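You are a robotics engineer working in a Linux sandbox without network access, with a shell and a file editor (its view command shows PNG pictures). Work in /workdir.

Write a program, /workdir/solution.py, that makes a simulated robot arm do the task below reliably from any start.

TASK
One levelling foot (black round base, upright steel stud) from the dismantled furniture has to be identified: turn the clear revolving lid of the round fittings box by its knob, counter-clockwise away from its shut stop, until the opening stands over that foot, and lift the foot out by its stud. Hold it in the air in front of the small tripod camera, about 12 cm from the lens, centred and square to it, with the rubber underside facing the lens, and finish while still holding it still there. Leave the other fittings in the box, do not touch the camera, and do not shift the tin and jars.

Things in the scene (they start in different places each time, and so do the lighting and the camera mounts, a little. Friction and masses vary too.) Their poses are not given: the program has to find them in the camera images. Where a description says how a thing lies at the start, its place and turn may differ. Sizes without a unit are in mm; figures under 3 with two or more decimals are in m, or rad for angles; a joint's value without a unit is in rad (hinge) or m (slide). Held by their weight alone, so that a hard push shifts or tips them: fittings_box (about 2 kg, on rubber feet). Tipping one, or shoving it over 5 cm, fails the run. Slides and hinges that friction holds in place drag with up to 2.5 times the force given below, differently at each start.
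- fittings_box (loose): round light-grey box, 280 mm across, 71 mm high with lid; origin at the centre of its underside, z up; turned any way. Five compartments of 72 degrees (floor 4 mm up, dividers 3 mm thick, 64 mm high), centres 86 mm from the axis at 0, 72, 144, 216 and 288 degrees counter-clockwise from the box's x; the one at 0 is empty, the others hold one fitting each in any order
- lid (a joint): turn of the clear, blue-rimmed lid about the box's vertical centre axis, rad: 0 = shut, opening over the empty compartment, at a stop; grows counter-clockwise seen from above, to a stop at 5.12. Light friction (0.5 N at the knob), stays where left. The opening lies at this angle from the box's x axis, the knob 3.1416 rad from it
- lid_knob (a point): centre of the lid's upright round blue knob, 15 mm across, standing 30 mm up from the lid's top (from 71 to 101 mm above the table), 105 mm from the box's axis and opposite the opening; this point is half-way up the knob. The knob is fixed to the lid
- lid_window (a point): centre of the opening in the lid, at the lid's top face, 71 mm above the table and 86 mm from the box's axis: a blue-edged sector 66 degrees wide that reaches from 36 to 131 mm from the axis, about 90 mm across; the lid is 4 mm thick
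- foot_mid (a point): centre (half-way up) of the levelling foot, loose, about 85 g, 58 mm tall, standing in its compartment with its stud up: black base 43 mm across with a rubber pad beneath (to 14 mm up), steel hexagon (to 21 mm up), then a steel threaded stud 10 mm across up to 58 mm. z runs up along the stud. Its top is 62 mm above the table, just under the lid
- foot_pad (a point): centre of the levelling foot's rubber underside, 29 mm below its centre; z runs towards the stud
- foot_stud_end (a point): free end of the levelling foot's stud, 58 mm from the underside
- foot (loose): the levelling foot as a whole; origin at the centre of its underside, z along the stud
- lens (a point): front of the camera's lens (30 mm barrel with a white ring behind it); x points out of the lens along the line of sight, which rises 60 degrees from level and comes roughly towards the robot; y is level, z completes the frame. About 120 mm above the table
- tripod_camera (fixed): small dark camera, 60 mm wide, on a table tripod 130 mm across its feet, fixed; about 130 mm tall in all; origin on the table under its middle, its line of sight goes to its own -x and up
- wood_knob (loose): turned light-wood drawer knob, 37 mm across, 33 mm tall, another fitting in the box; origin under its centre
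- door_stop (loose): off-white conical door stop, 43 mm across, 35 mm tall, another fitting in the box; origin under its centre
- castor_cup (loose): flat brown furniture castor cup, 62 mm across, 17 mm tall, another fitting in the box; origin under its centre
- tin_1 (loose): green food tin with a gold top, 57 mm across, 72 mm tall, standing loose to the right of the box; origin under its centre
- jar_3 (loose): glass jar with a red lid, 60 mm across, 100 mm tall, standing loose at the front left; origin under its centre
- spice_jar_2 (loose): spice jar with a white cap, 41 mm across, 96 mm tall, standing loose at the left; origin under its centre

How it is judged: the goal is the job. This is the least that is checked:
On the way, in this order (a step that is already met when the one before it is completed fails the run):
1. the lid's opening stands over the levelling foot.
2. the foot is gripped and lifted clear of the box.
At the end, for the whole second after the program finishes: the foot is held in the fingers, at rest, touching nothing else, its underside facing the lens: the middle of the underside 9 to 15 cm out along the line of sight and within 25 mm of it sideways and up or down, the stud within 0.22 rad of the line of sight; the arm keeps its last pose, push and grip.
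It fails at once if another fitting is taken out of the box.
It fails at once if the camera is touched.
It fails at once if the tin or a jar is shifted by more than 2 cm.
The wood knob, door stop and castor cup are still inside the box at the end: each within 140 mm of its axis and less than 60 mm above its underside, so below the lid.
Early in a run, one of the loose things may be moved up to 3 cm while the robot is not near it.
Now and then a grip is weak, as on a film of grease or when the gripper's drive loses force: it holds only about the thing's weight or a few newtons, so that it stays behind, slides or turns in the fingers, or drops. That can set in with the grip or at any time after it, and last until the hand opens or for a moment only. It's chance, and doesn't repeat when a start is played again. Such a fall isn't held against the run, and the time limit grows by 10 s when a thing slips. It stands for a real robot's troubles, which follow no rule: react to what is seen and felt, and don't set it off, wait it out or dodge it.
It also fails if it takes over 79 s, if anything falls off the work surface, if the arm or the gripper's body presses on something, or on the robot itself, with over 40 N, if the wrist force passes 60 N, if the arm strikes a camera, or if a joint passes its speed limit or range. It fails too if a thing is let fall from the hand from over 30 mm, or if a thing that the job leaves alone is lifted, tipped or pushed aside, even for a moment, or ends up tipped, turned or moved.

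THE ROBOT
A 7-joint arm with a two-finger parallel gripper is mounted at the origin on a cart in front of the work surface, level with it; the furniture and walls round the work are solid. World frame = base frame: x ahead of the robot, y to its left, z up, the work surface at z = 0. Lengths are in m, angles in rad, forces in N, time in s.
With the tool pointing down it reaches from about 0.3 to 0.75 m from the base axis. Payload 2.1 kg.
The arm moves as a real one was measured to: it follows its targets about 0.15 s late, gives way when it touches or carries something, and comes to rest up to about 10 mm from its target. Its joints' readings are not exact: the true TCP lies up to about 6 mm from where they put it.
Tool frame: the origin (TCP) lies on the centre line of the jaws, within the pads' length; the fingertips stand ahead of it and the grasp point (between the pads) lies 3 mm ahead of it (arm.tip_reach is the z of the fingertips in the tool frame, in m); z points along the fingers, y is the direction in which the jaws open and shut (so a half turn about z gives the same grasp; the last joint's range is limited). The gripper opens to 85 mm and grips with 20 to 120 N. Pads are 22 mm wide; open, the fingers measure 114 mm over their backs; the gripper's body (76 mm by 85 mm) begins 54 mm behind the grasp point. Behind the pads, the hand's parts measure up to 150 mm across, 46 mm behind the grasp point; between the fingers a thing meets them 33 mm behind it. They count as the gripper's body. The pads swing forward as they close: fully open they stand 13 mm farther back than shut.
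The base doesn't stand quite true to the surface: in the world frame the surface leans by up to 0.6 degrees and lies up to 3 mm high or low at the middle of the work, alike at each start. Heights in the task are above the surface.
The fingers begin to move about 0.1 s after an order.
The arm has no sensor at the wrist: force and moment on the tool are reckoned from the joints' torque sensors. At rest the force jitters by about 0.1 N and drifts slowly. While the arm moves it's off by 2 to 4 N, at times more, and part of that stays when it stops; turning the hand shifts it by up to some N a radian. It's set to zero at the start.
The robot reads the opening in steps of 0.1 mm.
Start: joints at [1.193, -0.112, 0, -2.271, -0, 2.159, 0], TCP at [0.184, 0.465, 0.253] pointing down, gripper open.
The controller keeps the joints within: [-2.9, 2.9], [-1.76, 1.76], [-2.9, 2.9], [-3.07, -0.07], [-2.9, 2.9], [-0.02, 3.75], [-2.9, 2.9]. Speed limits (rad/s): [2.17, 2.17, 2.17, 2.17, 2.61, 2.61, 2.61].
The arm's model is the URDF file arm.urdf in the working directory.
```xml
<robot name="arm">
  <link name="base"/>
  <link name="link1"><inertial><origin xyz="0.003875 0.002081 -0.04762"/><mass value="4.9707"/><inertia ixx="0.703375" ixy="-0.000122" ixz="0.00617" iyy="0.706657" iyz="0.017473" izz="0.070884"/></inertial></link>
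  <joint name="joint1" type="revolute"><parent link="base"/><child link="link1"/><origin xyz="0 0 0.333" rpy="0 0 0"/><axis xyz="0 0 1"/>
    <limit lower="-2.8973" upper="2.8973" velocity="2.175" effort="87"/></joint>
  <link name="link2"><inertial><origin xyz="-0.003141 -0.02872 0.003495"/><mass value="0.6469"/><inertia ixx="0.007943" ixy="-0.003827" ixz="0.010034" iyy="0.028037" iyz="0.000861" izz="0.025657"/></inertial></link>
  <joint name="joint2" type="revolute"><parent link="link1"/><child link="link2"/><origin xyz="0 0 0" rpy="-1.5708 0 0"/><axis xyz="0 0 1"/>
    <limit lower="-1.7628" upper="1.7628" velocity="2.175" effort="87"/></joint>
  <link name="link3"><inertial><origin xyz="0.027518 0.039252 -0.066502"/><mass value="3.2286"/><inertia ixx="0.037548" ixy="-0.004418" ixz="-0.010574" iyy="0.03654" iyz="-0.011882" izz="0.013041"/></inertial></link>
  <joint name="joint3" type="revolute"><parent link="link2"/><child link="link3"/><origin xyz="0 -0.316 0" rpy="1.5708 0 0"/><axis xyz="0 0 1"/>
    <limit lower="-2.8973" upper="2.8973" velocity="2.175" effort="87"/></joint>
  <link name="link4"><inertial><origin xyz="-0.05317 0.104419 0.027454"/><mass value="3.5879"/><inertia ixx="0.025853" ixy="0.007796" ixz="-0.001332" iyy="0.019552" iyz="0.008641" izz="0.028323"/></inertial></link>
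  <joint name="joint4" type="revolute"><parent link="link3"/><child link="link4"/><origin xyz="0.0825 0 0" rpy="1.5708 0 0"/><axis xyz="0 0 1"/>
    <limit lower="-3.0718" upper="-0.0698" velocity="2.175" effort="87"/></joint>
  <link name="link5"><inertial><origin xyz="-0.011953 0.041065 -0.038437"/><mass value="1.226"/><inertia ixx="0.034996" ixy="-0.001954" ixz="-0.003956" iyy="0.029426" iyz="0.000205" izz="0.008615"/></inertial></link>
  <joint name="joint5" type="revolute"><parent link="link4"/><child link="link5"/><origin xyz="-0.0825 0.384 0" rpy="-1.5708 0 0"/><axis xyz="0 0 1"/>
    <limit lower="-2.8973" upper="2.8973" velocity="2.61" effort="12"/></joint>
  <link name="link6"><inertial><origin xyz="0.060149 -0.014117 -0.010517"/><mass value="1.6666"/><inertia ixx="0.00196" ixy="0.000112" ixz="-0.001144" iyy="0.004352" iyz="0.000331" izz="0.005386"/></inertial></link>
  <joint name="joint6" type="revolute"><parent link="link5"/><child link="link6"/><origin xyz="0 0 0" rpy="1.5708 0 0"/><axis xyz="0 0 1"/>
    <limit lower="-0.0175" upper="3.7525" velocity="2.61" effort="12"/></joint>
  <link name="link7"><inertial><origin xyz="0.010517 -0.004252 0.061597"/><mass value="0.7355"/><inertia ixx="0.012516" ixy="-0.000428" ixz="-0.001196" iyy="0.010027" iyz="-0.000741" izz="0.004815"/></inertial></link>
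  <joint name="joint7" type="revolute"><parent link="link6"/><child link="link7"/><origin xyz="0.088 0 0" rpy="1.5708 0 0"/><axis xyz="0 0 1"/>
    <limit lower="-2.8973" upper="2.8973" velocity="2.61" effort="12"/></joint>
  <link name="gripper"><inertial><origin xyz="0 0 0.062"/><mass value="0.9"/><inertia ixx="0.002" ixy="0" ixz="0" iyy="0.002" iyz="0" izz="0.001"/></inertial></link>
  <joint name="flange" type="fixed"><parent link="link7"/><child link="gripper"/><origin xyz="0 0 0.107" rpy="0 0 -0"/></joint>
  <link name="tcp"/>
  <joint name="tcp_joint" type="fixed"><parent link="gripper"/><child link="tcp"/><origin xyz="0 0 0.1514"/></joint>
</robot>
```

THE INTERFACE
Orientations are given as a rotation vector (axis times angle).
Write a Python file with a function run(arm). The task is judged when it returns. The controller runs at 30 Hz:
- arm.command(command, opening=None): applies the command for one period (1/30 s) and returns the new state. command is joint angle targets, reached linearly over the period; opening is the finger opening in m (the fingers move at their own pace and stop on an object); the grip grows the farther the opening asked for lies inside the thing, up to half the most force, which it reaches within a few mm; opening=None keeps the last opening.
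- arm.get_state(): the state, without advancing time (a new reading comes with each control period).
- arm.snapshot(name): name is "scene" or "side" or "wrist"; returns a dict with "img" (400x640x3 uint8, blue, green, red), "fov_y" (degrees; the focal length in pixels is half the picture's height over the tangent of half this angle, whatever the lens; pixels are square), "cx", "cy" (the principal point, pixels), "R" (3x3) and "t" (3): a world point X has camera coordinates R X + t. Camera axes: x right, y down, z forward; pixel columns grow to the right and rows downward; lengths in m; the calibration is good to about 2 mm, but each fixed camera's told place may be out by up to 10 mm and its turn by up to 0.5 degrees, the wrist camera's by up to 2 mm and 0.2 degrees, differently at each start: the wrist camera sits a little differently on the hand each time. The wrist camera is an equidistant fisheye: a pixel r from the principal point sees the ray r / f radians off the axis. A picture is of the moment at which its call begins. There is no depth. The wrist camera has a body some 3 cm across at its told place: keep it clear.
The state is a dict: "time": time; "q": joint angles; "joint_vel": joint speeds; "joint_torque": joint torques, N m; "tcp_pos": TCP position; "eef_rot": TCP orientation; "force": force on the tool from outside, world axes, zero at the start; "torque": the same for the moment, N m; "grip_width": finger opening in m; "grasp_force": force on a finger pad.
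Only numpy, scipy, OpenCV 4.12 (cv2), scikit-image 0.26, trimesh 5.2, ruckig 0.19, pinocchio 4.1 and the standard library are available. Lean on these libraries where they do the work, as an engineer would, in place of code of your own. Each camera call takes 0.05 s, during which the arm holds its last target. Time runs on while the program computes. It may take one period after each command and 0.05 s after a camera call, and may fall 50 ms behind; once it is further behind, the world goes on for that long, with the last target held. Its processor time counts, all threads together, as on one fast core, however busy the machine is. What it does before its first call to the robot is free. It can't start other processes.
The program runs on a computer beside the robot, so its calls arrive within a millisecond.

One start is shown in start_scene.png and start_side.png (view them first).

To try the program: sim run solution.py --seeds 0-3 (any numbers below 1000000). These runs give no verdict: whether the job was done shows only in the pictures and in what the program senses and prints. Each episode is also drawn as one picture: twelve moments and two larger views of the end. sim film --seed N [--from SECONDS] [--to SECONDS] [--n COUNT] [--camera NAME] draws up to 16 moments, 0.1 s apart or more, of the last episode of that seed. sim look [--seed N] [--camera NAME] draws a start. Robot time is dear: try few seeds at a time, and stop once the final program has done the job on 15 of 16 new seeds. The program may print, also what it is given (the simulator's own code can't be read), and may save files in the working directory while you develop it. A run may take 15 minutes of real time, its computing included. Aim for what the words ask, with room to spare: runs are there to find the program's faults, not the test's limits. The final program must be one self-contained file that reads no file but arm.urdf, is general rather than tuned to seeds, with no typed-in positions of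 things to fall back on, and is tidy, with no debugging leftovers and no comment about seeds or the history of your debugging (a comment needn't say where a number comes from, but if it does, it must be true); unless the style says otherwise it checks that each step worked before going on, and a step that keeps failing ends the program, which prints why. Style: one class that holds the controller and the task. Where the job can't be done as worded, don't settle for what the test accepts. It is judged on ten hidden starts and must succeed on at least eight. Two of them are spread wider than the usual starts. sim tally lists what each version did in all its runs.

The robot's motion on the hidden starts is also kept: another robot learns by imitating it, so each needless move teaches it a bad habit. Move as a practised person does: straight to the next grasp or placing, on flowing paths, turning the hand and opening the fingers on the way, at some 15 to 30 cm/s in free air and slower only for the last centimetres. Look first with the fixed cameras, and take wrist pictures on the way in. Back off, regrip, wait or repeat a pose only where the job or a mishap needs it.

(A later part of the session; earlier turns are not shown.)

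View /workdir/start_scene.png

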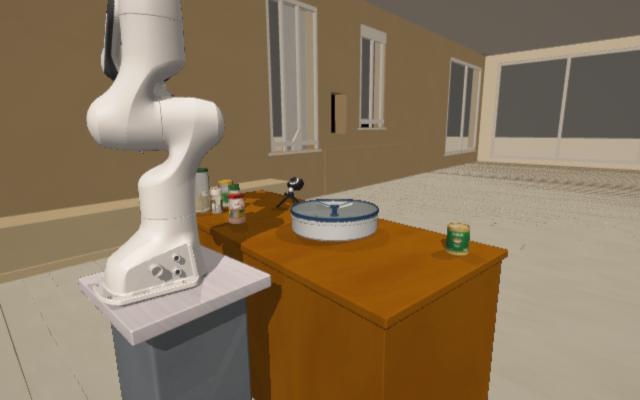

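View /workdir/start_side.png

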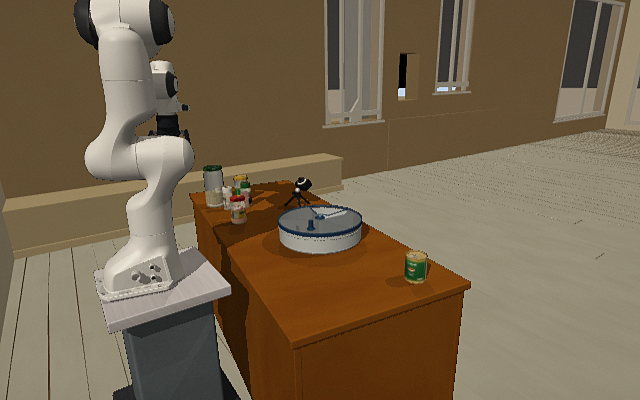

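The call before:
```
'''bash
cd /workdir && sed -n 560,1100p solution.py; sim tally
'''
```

```text
        def tilt_to(direction):
            axis = np.cross(UP, direction)
            return axis / np.sinc(np.arccos(np.clip(direction[2], -1, 1)) / np.pi)

        rotation = self.rotation(np.r_[0, 0, 0, yaw, tilt_to(up)[:2]]) @ pin.exp3(np.array([0, pitch, 0.0]))
        tilt = tilt_to(-rotation[:, 2])
        yaw += self.wrap(self.bearing(pin.exp3(-tilt) @ rotation[:, 0]) - yaw)
        return np.r_[point - rotation @ tool_point, yaw, tilt[:2]]

    # ------------------------------------------------------------------ what the wrist camera tells

    def survey(self, view):
        """Update the lid, the foot's place under it and the tripod."""
        if self.see_lid(view, 0.06) and not self.lid_turned:
            spots = self.grid(np.arange(0.056, 0.117, 0.005), np.arange(0.75, 5.5, 0.05))
            foot, score = self.fit_standing_foot(view, self.lid_point(*spots.T)[:, :2],
                                                 self.lid[2] - LID_TOP + BOX_FLOOR)
            if score > max(0.85 * self.foot_score, 0.35):
                self.foot, self.foot_score = foot, max(score, self.foot_score)
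                self.choose_foot_angle()
        self.see_tripod(view)

    def see_lid(self, view, span, least=0.33):
        steps = np.arange(-span, span + 1e-6, 0.005)
        pose, rim, window = self.fit_lid(view, self.lid[:2] + self.grid(steps, steps), self.lid[2])
        if rim < least or abs(pose[2] - LID_TOP) > 0.015:
            return False
        if self.foot is not None and self.foot_in_box():
            self.foot = self.foot + pose[:3] - self.lid[:3]
        self.lid[:3] = pose[:3]
        if window > 0.6:
            self.see_window_at(pose[3])
        return True

    def see_window_at(self, angle):
        if self.lid_turned:
            self.lid[3] = self.shut_angle + (angle - self.shut_angle + 0.6) % (2 * np.pi) - 0.6
        else:
            self.lid[3] += self.wrap(angle - self.lid[3])
            self.shut_angle = self.lid[3]
            if self.foot is not None:
                self.choose_foot_angle()

    def choose_foot_angle(self):
        turn = (self.bearing(self.foot - self.lid[:3]) - self.shut_angle) % (2 * np.pi)
        self.foot_angle = self.shut_angle + min(turn, LID_TRAVEL)

    def see_knob(self, view):
        knob, score = self.fit_knob(view, self.lid_point(KNOB_ORBIT, np.pi))
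        if score > 0.45:
            self.knob = knob
            self.see_window_at(self.bearing(self.lid[:3] - knob))
        return score > 0.45

    def see_foot(self, view):
        """Refine the pose of the foot that the hand is heading for."""
        view = self.without_tripod(view)
        if self.foot_axis[2] > 0.9:
            steps = np.arange(-0.03, 0.031, 0.003)
            floor = self.lid[2] - LID_TOP + BOX_FLOOR if self.foot_in_box() else self.foot[2] - BASE_DEPTH
            (place, score), axis = self.fit_standing_foot(view, self.foot[:2] + self.grid(steps, steps), floor), UP
        else:
            headings = self.bearing(self.foot_axis) + np.arange(-0.5, 0.51, 0.1)
            place, axis, score = self.fit_lying_foot(view, self.foot, headings)
        if score > 0.5:
            self.foot, self.foot_axis = place, axis
        return score > 0.5

    def see_held_foot(self, view):
        """Update how the foot sits in the fingers; true if it has slid or turned since the last picture."""
        before, tolerance = (self.held, 0.006) if self.held_seen is None else (self.held_seen, 0.0025)
        place, pitch, score = self.fit_held_foot(view)
        if score < 0.3:
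            return False
        eye = self.hand_rotation().T @ (view["eye"] - self.state["tcp_pos"])
        sideways = np.linalg.norm(np.cross(place - before, before - eye)) / np.linalg.norm(before - eye)
        shifted = sideways > tolerance or abs(place[2] - before[2]) > 0.012
        if shifted:
            self.held, self.held_pitch = place * [1, 0, 1], pitch if abs(pitch) > 0.08 else 0.0
        if shifted or self.held_seen is None:
            self.held_seen = place
        return shifted

    def see_tripod(self, view, slack=0.0):
        """Update the tripod's pose, unless the new one differs by less than slack at the place of showing."""
        pose, score = self.find_tripod(view)
        if score < (0.35 if np.linalg.norm((pose - self.tripod)[:2]) < 0.05 else 0.56):
            return False
        if not self.tripod_seen or np.abs((pose - self.tripod) * [1, 1, 1, 0.08]).max() > slack:
            self.tripod, self.tripod_seen = pose, True
        return True

    def see_table(self, view):
        """Count, for each cell of the table, how often it has shown bare wood."""
        pixels = self.project(view, self.cells)
        blue, green, red = cv2.split(self.sample(view["colour"], pixels))
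        seen = self.sample(view["clear"], pixels) > 0.99
        self.times_seen += seen
        self.times_bare += seen & (blue < 0.55 * red) & (green > 0.42 * red) & (green < 0.78 * red)

    def map_table(self):
        """The table's outline, and the cells under the tin and the jars: those that have hardly ever shown wood."""
        bare = self.times_bare / np.maximum(self.times_seen, 1)
        wood = cv2.morphologyEx((bare > 0.7).astype(np.uint8), cv2.MORPH_OPEN, np.ones((3, 3), np.uint8))
        self.table = Delaunay(self.cells[wood > 0, :2])
        covered = self.cells[(bare < 0.35) & (self.times_seen > 0)]
        keep = self.on_table(covered) & (np.linalg.norm(covered[:, :2] - self.lid[:2], axis=1) > RIM_RADIUS + 0.06)
        keep &= np.linalg.norm(covered[:, :2] - self.tripod[:2], axis=1) > 0.08
        self.clutter = covered[keep]

    def on_table(self, points):
        return self.table.find_simplex(points[:, :2]) >= 0

    # ------------------------------------------------------------------ motion

    @staticmethod
    def trajectory(position, velocity, acceleration, target, top_speed, top_acceleration, top_jerk):
        """A jerk-limited motion to rest, at the target or, if that is None, wherever is soonest."""
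        n = len(position)
        request, result = ruckig.InputParameter(n), ruckig.Trajectory(n)
        request.current_position, request.current_velocity = list(position), list(velocity)
        request.current_acceleration = list(acceleration)
        request.max_velocity, request.max_acceleration = list(top_speed), list(top_acceleration)
        request.max_jerk = list(top_jerk)
        if target is None:
            request.control_interface = ruckig.ControlInterface.Velocity
        else:
            request.target_position, request.synchronization = list(target), ruckig.Synchronization.Phase
        ruckig.Ruckig(n).calculate(request, result)
        return result

    def hold(self, pose):
        self.goal = np.array(pose, float)
        self.plans.clear()

    def planned(self):
        """Planned pose, velocity and acceleration of the hand now."""
        motion = np.array([self.goal, np.zeros(6), np.zeros(6)])
        for axes, (start, path) in self.plans.items():
            if self.clock - start < path.duration:
                motion[:, list(axes)] = path.at_time(self.clock - start)
        return motion

    def aim(self, axes, target, speed, slack=3e-4):
        """Bend the motion of the TRAVEL or HEIGHT axes towards a new target, without stopping."""
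        index = list(axes)
        if np.allclose(self.goal[index], target, rtol=0, atol=slack):
            return
        motion = self.planned()
        self.goal[index] = target
        way = np.abs(self.goal[:2] - motion[0, :2]) + 1e-6
        share = np.maximum(way / np.linalg.norm(way), 0.5)
        limits = np.array([[*(speed * share), speed, 1.7, 0.8, 0.8],
                           [0.55, 0.55, 0.5, 3.5, 2.0, 2.0],
                           [2.5, 2.5, 2.5, 15.0, 8.0, 8.0]])
        self.plans[axes] = self.clock, self.trajectory(*motion[:, index], self.goal[index], *limits[:, index])

    def stop(self):
        """Brake the hand to rest."""
        motion = self.planned()
        if self.remaining() > 0:
            path = self.trajectory(*motion, None, [2.0] * 6, [1.2] * 3 + [6.0] * 3, [12.0] * 3 + [50.0] * 3)
            self.hold(path.at_time(path.duration)[0])
            self.plans[tuple(range(6))] = self.clock, path
            self.run_for(path.duration)
        self.hold(self.goal)

    def remaining(self, *which):
        return max([0.0] + [start + path.duration - self.clock for axes, (start, path) in self.plans.items()
                            if axes in which or not which])

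    def run_for(self, seconds):
        end = self.clock + seconds
        while self.clock < end:
            self.step()

    def step(self, free=True):
        """One control period. The target is offset so that the arm's springs supply the torque the motion needs."""
        self.clock += PERIOD + self.lead
        pose = self.planned()[0]
        speed = (self.solve(pose, self.joints) - self.joints) / (PERIOD + self.lead)
        speed /= max(1.0, np.abs(speed / JOINT_SPEED).max())
        joints = self.joints + speed * (PERIOD + self.lead)
        acceleration = (speed - self.speed) / (PERIOD + self.lead)
        self.joints, self.speed, self.lead = joints, speed, 0.0
        inertia = pin.crba(self.model, self.data, joints)
        flange = pin.computeFrameJacobian(self.model, self.data, joints, self.flange, pin.LOCAL_WORLD_ALIGNED)
        stiffness = np.diag(JOINT_STIFFNESS) + flange.T * HAND_STIFFNESS @ flange
        damping = np.diag(JOINT_DAMPING) + flange.T * HAND_DAMPING @ flange
        torque = inertia @ acceleration + damping @ speed + FRICTION * np.tanh(speed / 0.01) + SAG * flange[2]
        command = np.clip(joints + np.linalg.solve(stiffness, torque + self.trim), JOINT_LOW, JOINT_HIGH)
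        self.state = self.arm.command(command, self.opening)
        self.history.append(np.r_[self.state["time"], joints, pose[2]])
        times, *past = np.transpose(self.history)
        expected = np.array([np.interp(times[-1] - LAG, times, column) for column in past])
        self.held_up = self.state["tcp_pos"][2] - expected[7]
        if free:
            error = (expected[:7] - self.state["q"]) / (1 + (np.linalg.norm(speed) / 0.05) ** 2)
            self.trim = np.clip(0.99 * self.trim + 2 * PERIOD * stiffness @ error, -FRICTION * 1.5, FRICTION * 1.5)

    @staticmethod
    def rotation(pose):
        return pin.exp3(np.r_[pose[4:], 0]) @ pin.exp3(pose[3] * UP) @ POINTING_DOWN

    def hand_rotation(self):
        return pin.exp3(np.array(self.state["eef_rot"]))

    def solve(self, pose, joints, rounds=3):
        """Joint angles for a hand pose, near the given ones, easing the elbow towards upright."""
        rotation = self.rotation(pose)
        for _ in range(rounds):
            jacobian = pin.computeFrameJacobian(self.model, self.data, joints, self.tcp, pin.LOCAL_WORLD_ALIGNED)
            hand = pin.updateFramePlacement(self.model, self.data, self.tcp)
            error = np.r_[pose[:3] - hand.translation, pin.log3(rotation @ hand.rotation.T)]
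            ease = -0.02 * joints * [0, 0, 1, 0, 0.3, 0, 0]
            joints = joints + ease + jacobian.T @ np.linalg.solve(jacobian @ jacobian.T + 1e-4 * np.eye(6),
                                                                  error - jacobian @ ease)
            joints[:6] = np.clip(joints, JOINT_LOW, JOINT_HIGH)[:6]   # the last joint's limit only costs yaw
        return joints

    # ------------------------------------------------------------------ pictures

    def look(self):
        """A wrist picture on the move: the target leads before it and catches up after it."""
        self.lead = SHUTTER / 2
        self.step()
        self.lead, self.last_look = SHUTTER / 2, self.clock
        view = self.picture("wrist")
        self.see_table(view)
        return view

    def picture(self, name):
        return self.prepare(self.arm.snapshot(name), name == "wrist", self.state["grip_width"])

    @staticmethod
    def prepare(shot, fisheye, opening):
        """The camera's geometry, and the picture as layers that depend little on the lighting."""
        view = dict(R=np.asarray(shot["R"]), t=np.asarray(shot["t"]), fisheye=fisheye,
                    f=200 / np.tan(np.radians(shot["fov_y"]) / 2), centre=np.array([shot["cx"], shot["cy"]]))
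        view["eye"] = -view["R"].T @ view["t"]
        view["colour"] = cv2.GaussianBlur(shot["img"].astype(np.float32), (0, 0), 0.8)
        blue, _, red = cv2.split(view["colour"])
        view["red"], view["light"] = red, cv2.log(red + 10)
        view["white"] = cv2.log(blue + 20)
        view["hue"] = (blue - red) / (blue + red + 40)
        view["clear"] = np.ones_like(red)
        if fisheye:
            # The fingers hide the same part of every wrist picture; each moves out by a pixel per mm of opening.
            spread = 1000 * opening
            hand = [(125, 400), (125, 372), (262 - spread, 288), (308 - spread, 286), (310 - spread, 256),
                    (326 - spread, 244), (366 + spread, 244), (384 + spread, 256), (394 + spread, 280),
                    (432 + spread, 282), (580, 352), (580, 400)]
            cv2.fillPoly(view["clear"], [np.array(hand, np.int32)], 0)
            if opening > 0.02:
                view["clear"][240:325, int(352 - spread):int(334 + spread)] = 1
        lines = cv2.morphologyEx(np.maximum(view["hue"], -0.03), cv2.MORPH_TOPHAT, np.ones((21, 21), np.uint8))
        view["blue"] = np.clip((lines - 0.04) / 0.1, 0, 1) * view["clear"]
        return view

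    @staticmethod
    def project(view, points):
        p = (points @ view["R"].T + view["t"]).astype(np.float32)
        if view["fisheye"]:
            off_axis = np.sqrt(p[..., 0] ** 2 + p[..., 1] ** 2) + 1e-9
            scale = np.arctan2(off_axis, p[..., 2]) / off_axis
        else:
            scale = 1 / np.maximum(p[..., 2], 1e-3)
        return (p[..., :2] * (scale * view["f"])[..., None] + view["centre"]).astype(np.float32)

    @staticmethod
    def back_project(view, pixels, height):
        """Where the rays of wrist-camera pixels meet a level plane."""
        p = (pixels - view["centre"]) / view["f"]
        angle = np.linalg.norm(p, axis=1, keepdims=True) + 1e-9
        rays = np.c_[p / angle * np.sin(angle), np.cos(angle)] @ view["R"]
        return view["eye"] + rays * (view["eye"][2] - height) / np.maximum(-rays[:, 2:], 1e-3)

    @staticmethod
    def sample(image, pixels):
        return cv2.remap(image, pixels, None, cv2.INTER_LINEAR)

    @staticmethod
    def peaks(image, least, view):
        """The pixels of an image's local maxima outside the hand, the highest first."""
        rows, columns = np.nonzero((image == cv2.dilate(image, np.ones((11, 11), np.uint8)))
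                                   & (image > least) & (view["clear"] > 0))
        return np.c_[columns, rows][np.argsort(-image[rows, columns])]

    @staticmethod
    def place(model, poses):
        """Model points for each pose (x, y, z, turn): an array poses x points x 3."""
< truncated lines 292-310 >
... = minimize(lambda u: -score((start + u @ basis)[None])[0], np.zeros(n), method="Nelder-Mead",
                          options=dict(initial_simplex=np.r_[np.zeros((1, n)), np.eye(n)], xatol=0.08, fatol=1,
                                       maxfev=25 * n))
        return start + result.x @ basis, -result.fun

    def outline(self, view, centres, axes, radius, below, above, count=32, pixels=2.0):
        """Pixels just inside and just outside a cylinder's outline, for each of its centres and axes."""
        sight = centres - view["eye"]
        distance = np.linalg.norm(sight, axis=1, keepdims=True)
        sight = (sight / distance)[:, None]
        around = np.linspace(0, 2 * np.pi, count, endpoint=False)[:, None]
        normals = np.cos(around) * view["R"][0] + np.sin(around) * view["R"][1]
        normals = normals - sight * (normals * sight).sum(2, keepdims=True)
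        normals /= np.linalg.norm(normals, axis=2, keepdims=True)
        axes = np.reshape(axes, (-1, 1, 3))
        along = (normals * axes).sum(2, keepdims=True)
        radial = normals - along * axes
        radial /= np.linalg.norm(radial, axis=2, keepdims=True) + 1e-6
        edge = centres[:, None] + radius * radial + np.where(along > 0, above, -below) * axes
        margin = normals * distance[:, None] * pixels / view["f"]
        return self.project(view, edge - margin), self.project(view, edge + margin)

    # ------------------------------------------------------------------ fitting the things to a picture

    def fit_lid(self, view, places, height):
        """The lid's pose (x, y, top, window angle) from its blue lines, and the shares of rim and window found."""
        rim = self.polar(RIM_RADIUS, np.linspace(0, 2 * np.pi, 48, endpoint=False), -0.001)
        edge = np.linspace(WINDOW_INNER, WINDOW_OUTER, 12)
        window = np.r_[self.polar(edge, WINDOW_HALF), self.polar(edge, -WINDOW_HALF),
                       self.polar(WINDOW_INNER, np.linspace(-0.45, 0.45, 4)),
                       self.polar(WINDOW_OUTER, np.linspace(-0.45, 0.45, 6)),
                       self.polar(KNOB_ORBIT, np.pi, np.linspace(0.004, 0.026, 10))]
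        soft = cv2.GaussianBlur(view["blue"], (0, 0), 1.8 if view["fisheye"] else 0.8)

        def cover(model, poses, image=soft):
            return self.sample(image, self.project(view, self.place(model, poses))).mean(1)

        poses = np.c_[places, np.tile([height, 0.0], (len(places), 1))]
        pose = poses[cover(rim, poses).argmax()]
        pose, _ = self.polish(lambda p: cover(rim, p), pose, [0.003, 0.003, 0.003, 0])
        poses = self.grid(*pose[:3], np.arange(-np.pi, np.pi, 0.03))
        pose = poses[cover(window, poses).argmax()]
        both = np.r_[rim, window]
        pose, _ = self.polish(lambda p: cover(both, p), pose, [0.0015, 0.0015, 0.0015, 0.015])
        in_sight = max(cover(window, pose[None], view["clear"])[0], 0.55)
        return pose, cover(rim, pose[None], view["blue"])[0], cover(window, pose[None], view["blue"])[0] / in_sight

    def fit_knob(self, view, guess):
        """The foot of the knob from the blue outlines of its collar and shaft, and its score."""
        def score(centres):
            total = 0
            for radius, height in ((KNOB_COLLAR, 0.002), (KNOB_WIDTH / 2, KNOB_HEIGHT)):
                inner, outer = self.outline(view, centres, UP, radius, 0, height)
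                step = self.sample(view["hue"], inner) - self.sample(view["hue"], outer)
                total = total + (np.tanh(np.maximum(step, 0) / 0.12) * self.sample(view["clear"], outer)).mean(1)
            return total / 1.5

        steps = np.arange(-0.02, 0.021, 0.002)
        centres = guess + self.grid(steps, steps, 0.0)
        return self.polish(score, centres[score(centres).argmax()], [0.001, 0.001, 0])

    def base_score(self, view, places, axes):
        """How much of the outline of the foot's black base shows, for each place and axis of the foot."""
        inner, outer = self.outline(view, places, axes, BASE_RADIUS, BASE_DEPTH - 0.001, 0.0005)
        deeper = inner + 0.25 * (inner.mean(1, keepdims=True) - inner)
        dark = np.maximum(self.sample(view["light"], inner), self.sample(view["light"], deeper) - 0.15)
        redder = np.maximum(self.sample(view["hue"], outer), -0.15) - self.sample(view["hue"], inner)
        step = self.sample(view["light"], outer) - dark - 5 * np.maximum(redder, 0)
        usable = (self.sample(view["clear"], inner) * self.sample(view["clear"], outer)
                  * (1 - self.sample(view["blue"], inner)))
        return (np.tanh(np.maximum(step, 0) / 0.4) * usable).mean(1)

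    def whole_foot_score(self, view, places, axes):
        """The base's score, with that of the grey stud beside it and of the base's grey middle when seen face on."""
        axes = np.broadcast_to(axes, places.shape)
        sight = view["eye"] - places
        side = np.cross(axes, sight)
        side *= 0.008 / (np.linalg.norm(side, axis=1, keepdims=True) + 1e-9)
        stud = places[:, None] + np.linspace(0.018, STUD_END - 0.003, 8)[:, None] * axes[:, None]
        pixels = [self.project(view, stud + k * side[:, None]) for k in (0, -1, 1)]
        light, hue = (np.array([self.sample(view[layer], p) for p in pixels]) for layer in ("light", "hue"))
        contrast = (np.abs(light[1:] - light[0]) + 2 * np.abs(hue[1:] - hue[0])).min(0)
        stud_score = (np.tanh(contrast / 0.3) * (np.abs(hue[0]) < 0.2) * self.sample(view["clear"], pixels[0])).mean(1)
        across = places[:, None] + np.array([[0], [-2], [2]]) * side[:, None]
        middle, left, right = self.sample(view["light"], self.project(view, across)).T
        face_on = np.abs((axes * sight).sum(1)) > 0.6 * np.linalg.norm(sight, axis=1)
        grey_middle = np.tanh(np.maximum(middle - (left + right) / 2, 0) / 0.3)
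        return 0.75 * self.base_score(view, places, axes) + 0.3 * stud_score - 0.2 * face_on * (1 - grey_middle)

    def fit_standing_foot(self, view, spots, floor):
        """The place of the standing foot, searched for at the given spots, and its score."""
        places = np.c_[spots, np.full(len(spots), floor + BASE_DEPTH)]
        start = places[self.base_score(view, places, UP).argmax()]
        return self.polish(lambda p: self.base_score(view, p, UP), start, [0.002, 0.002, 0])

    def fit_lying_foot(self, view, guess, headings):
        """The place and axis of the foot lying on its side near a guess, and its score."""
        def axes(poses):
            return self.polar(np.cos(LYING_SLOPE), poses[:, 3], np.sin(LYING_SLOPE))

        def score(poses):
            return self.whole_foot_score(view, poses[:, :3], axes(poses))

        steps = np.arange(-0.012, 0.0121, 0.003)
        poses = np.r_[guess, 0] + self.grid(steps, steps, 0.0, headings)
        pose, best = self.polish(score, poses[score(poses).argmax()], [0.0015, 0.0015, 0, 0.08])
        return pose[:3], axes(pose[None])[0], best

    def find_loose_foot(self, view):
        """Try each black spot as the foot, standing or lying on the table, on the lid or in the open compartment."""
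        view = self.without_tripod(view, 0.048)
        value = np.log(view["colour"].max(2) + 10)
        black = np.clip(np.median(value) - value - 0.55, 0, 0.4) / 0.4 * view["clear"] * (1 - view["blue"])
        pixels = self.peaks(cv2.GaussianBlur(black, (0, 0), 10), 0.15, view)
        pixels = pixels[self.on_table(self.back_project(view, pixels, 0.015))][:6]
        steps = np.arange(-0.021, 0.0211, 0.003)
        fits = [(None, None, 0.0)]
        for floor in (0.0, self.lid[2] - LID_TOP + BOX_FLOOR, self.lid[2]):
            for guess in self.back_project(view, pixels, floor + 0.015):
                if (np.linalg.norm((guess - self.lid[:3])[:2]) < RIM_RADIUS) == (floor == 0.0):
                    continue
                place, _ = self.fit_standing_foot(view, guess[:2] + self.grid(steps, steps), floor)
                # Seen aslant, a standing foot passes for a lying one more easily than the other way round.
                fits.append((place, UP, 1.1 * self.whole_foot_score(view, place[None], UP)[0]))
                fits.append(self.fit_lying_foot(view, np.r_[guess[:2], floor + LYING_HEIGHT], np.arange(0, 6.2, 0.25)))
        return max(fits, key=lambda fit: fit[2])

    def without_tripod(self, view, radius=0.036):
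        """The view with the tripod camera's black head left out."""
        head = self.place(HEAD[None], self.tripod[None])[0, 0]
        size = radius * view["f"] / np.linalg.norm(head - view["eye"])
        centre = self.project(view, head).astype(int).tolist()
        return dict(view, clear=cv2.circle(view["clear"].copy(), centre, int(size), 0, -1))

    def fit_held_foot(self, view):
        """The held foot's place in the tool frame, its turn between the pads, and its score."""
        rotation, origin = self.hand_rotation(), self.state["tcp_pos"]
        view = self.without_tripod(view)

        def pitch(places):
            return np.arctan2(places[:, 0] - 0.001, places[:, 2] - 0.011)

        def in_world(places):
            axes = -np.c_[np.sin(pitch(places)), np.zeros(len(places)), np.cos(pitch(places))]
            return origin + places @ rotation.T, axes @ rotation.T

        def sharpness(places):
            inner, outer = self.outline(view, *in_world(places), BASE_RADIUS + 0.0005, BASE_DEPTH - 0.001, 0.0005,
                                        count=96, pixels=0.8)
            step = np.maximum(self.sample(view["red"], outer) - self.sample(view["red"], inner), 0)
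            return (step ** 0.7 * self.sample(view["clear"], outer)).mean(1)

        places = self.grid(np.arange(-0.036, 0.021, 0.002), 0.0, np.arange(0.032, 0.072, 0.003))
        places = places[np.argsort(-self.base_score(view, *in_world(places)))[:12]]
        place, _ = self.polish(sharpness, places[sharpness(places).argmax()], [0.001, 0.001, 0.003])
        return place, pitch(place[None])[0], self.base_score(view, *in_world(place[None]))[0]

    def tripod_scorer(self, view, near):
        """A function that tells how well the dark legs and the white ring show, for poses about a given one."""
        eye = pin.exp3(-near[3] * UP) @ (view["eye"] - near[:3])
        angles = np.array([0, 2, 4]) * np.pi / 3
        toes, hips = self.polar(0.060, angles, 0.005), self.polar(0.008, angles, 0.055)
        legs = (toes + np.linspace(0, 0.7, 6)[:, None, None] * (hips - toes)).reshape(-1, 3)
        flanks = np.cross(hips - toes, eye - toes)
        flanks = np.tile(0.007 * flanks / np.linalg.norm(flanks, axis=1, keepdims=True), (6, 1))
        around = np.linspace(0, 2 * np.pi, len(legs), endpoint=False)[:, None]
        spokes = np.cos(around) * [0, 1, 0] + np.sin(around) * [SIGHT[2], 0, -SIGHT[0]]
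        ring = LENS - 0.007 * SIGHT
        model = np.r_[legs, legs + flanks, legs - flanks,
                      ring + 0.0175 * spokes, ring + 0.023 * spokes, LENS + 0.008 * spokes]

        def score(poses):
            pixels = self.project(view, self.place(model, poses))
            leg, left, right, band, body, glass = self.sample(view["light"], pixels).reshape(-1, 6, 18).swapaxes(0, 1)
            seen = self.sample(view["clear"], pixels).reshape(-1, 2, 3, 18).min(2)
            leg_score = np.tanh(np.maximum(np.minimum(left, right) - leg, 0) / 0.7) * seen[:, 0]
            ring_score = np.tanh((band - (body + glass) / 2) / 0.9) * seen[:, 1]
            return (leg_score + ring_score).mean(1) / 2

        return score

    def find_tripod(self, view):
        """Search about the tripod's last pose, and try each small white spot as its ball joint; pose and score."""
        spots = cv2.GaussianBlur(view["white"], (0, 0), 3) - cv2.blur(view["white"], (25, 25))
        balls = self.back_project(view, self.peaks(spots, 0.3, view), BALL_HEIGHT)
        wide, close = np.arange(-0.021, 0.0211, 0.003), [-0.003, 0, 0.003]
        any_turn = self.grid(close, close, 0.0, np.arange(-1.0, 1.01, 0.1))
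        searches = [(self.tripod, self.grid(wide, wide, 0.0, [-0.1, 0, 0.1]))]
        searches += [(np.array([*ball[:2], 0, self.bearing(ball)]), any_turn)
                     for ball in balls[np.linalg.norm(balls, axis=1) < 1.0][:8]]
        best, best_score = self.tripod, 0.0
        for near, shifts in searches:
            scores = self.tripod_scorer(view, near)(near + shifts)
            if scores.max() > best_score:
                best, best_score = near + shifts[scores.argmax()], scores.max()
        if best_score < 0.25:
            return best, best_score
        return self.polish(self.tripod_scorer(view, best), best, [0.002, 0.002, 0, 0.05])

    def head_score(self, view, points):
        """How much each point, as a fixed camera sees it, lies in a blob that is colourless and dark."""
        blue, green, red = cv2.split(view["colour"])
        most, least = cv2.max(blue, cv2.max(green, red)), cv2.min(blue, cv2.min(green, red))
        value = cv2.log(most + 10)
        dark = np.clip(cv2.blur(value, (31, 31)) - value, 0, 1) * np.clip(1 - 2.5 * (most - least) / (most + 30), 0, 1)
        return self.sample(cv2.GaussianBlur(dark, (0, 0), 4), self.project(view, points))


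def run(arm):
    FootInspection(arm).run()
versions 1-6: 17 runs
version 7, dev/traced.py: 1 runs, on seeds 3; peak wrist force 95 N, highest fall 164 mm, largest shift of a thing to be left alone 0 mm
version 8, dev/traced.py: 1 runs, on seeds 3; peak wrist force 8 N, highest fall 4 mm, largest shift of a thing to be left alone 0 mm
version 9, dev/traced.py: 1 runs, on seeds 3; peak wrist force 9 N, highest fall 163 mm, largest shift of a thing to be left alone 0 mm
version 10, dev/traced.py: 2 runs, on seeds 4,6; peak wrist force 22 N, highest fall 170 mm, largest shift of a thing to be left alone 0 mm
version 11, dev/traced.py: 1 runs, on seeds 4; peak wrist force 10 N, highest fall 167 mm, largest shift of a thing to be left alone 0 mm
version 12, dev/traced.py: 1 runs, on seeds 5; peak wrist force 7 N, highest fall 62 mm, largest shift of a thing to be left alone 0 mm
version 13, dev/traced.py: 1 runs, on seeds 7; peak wrist force 6 N, highest fall 0 mm, largest shift of a thing to be left alone 0 mm
version 14, dev/traced.py: 1 runs, on seeds 8; peak wrist force 3 N, highest fall 157 mm, largest shift of a thing to be left alone 0 mm
version 15, dev/traced.py: 6 runs, on seeds 10-15; peak wrist force 8 N, highest fall 0 mm, largest shift of a thing to be left alone 0 mm
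version 16, dev/traced.py: 1 runs, on seeds 10; peak wrist force 5 N, highest fall 0 mm, largest shift of a thing to be left alone 0 mm
version 17, dev/traced.py: 1 runs, on seeds 8; peak wrist force 5 N, highest fall 152 mm, largest shift of a thing to be left alone 0 mm
version 18, dev/traced.py: 1 runs, on seeds 14; peak wrist force 8 N, highest fall 167 mm, largest shift of a thing to be left alone 0 mm
The program as it stands hasn't run.
```

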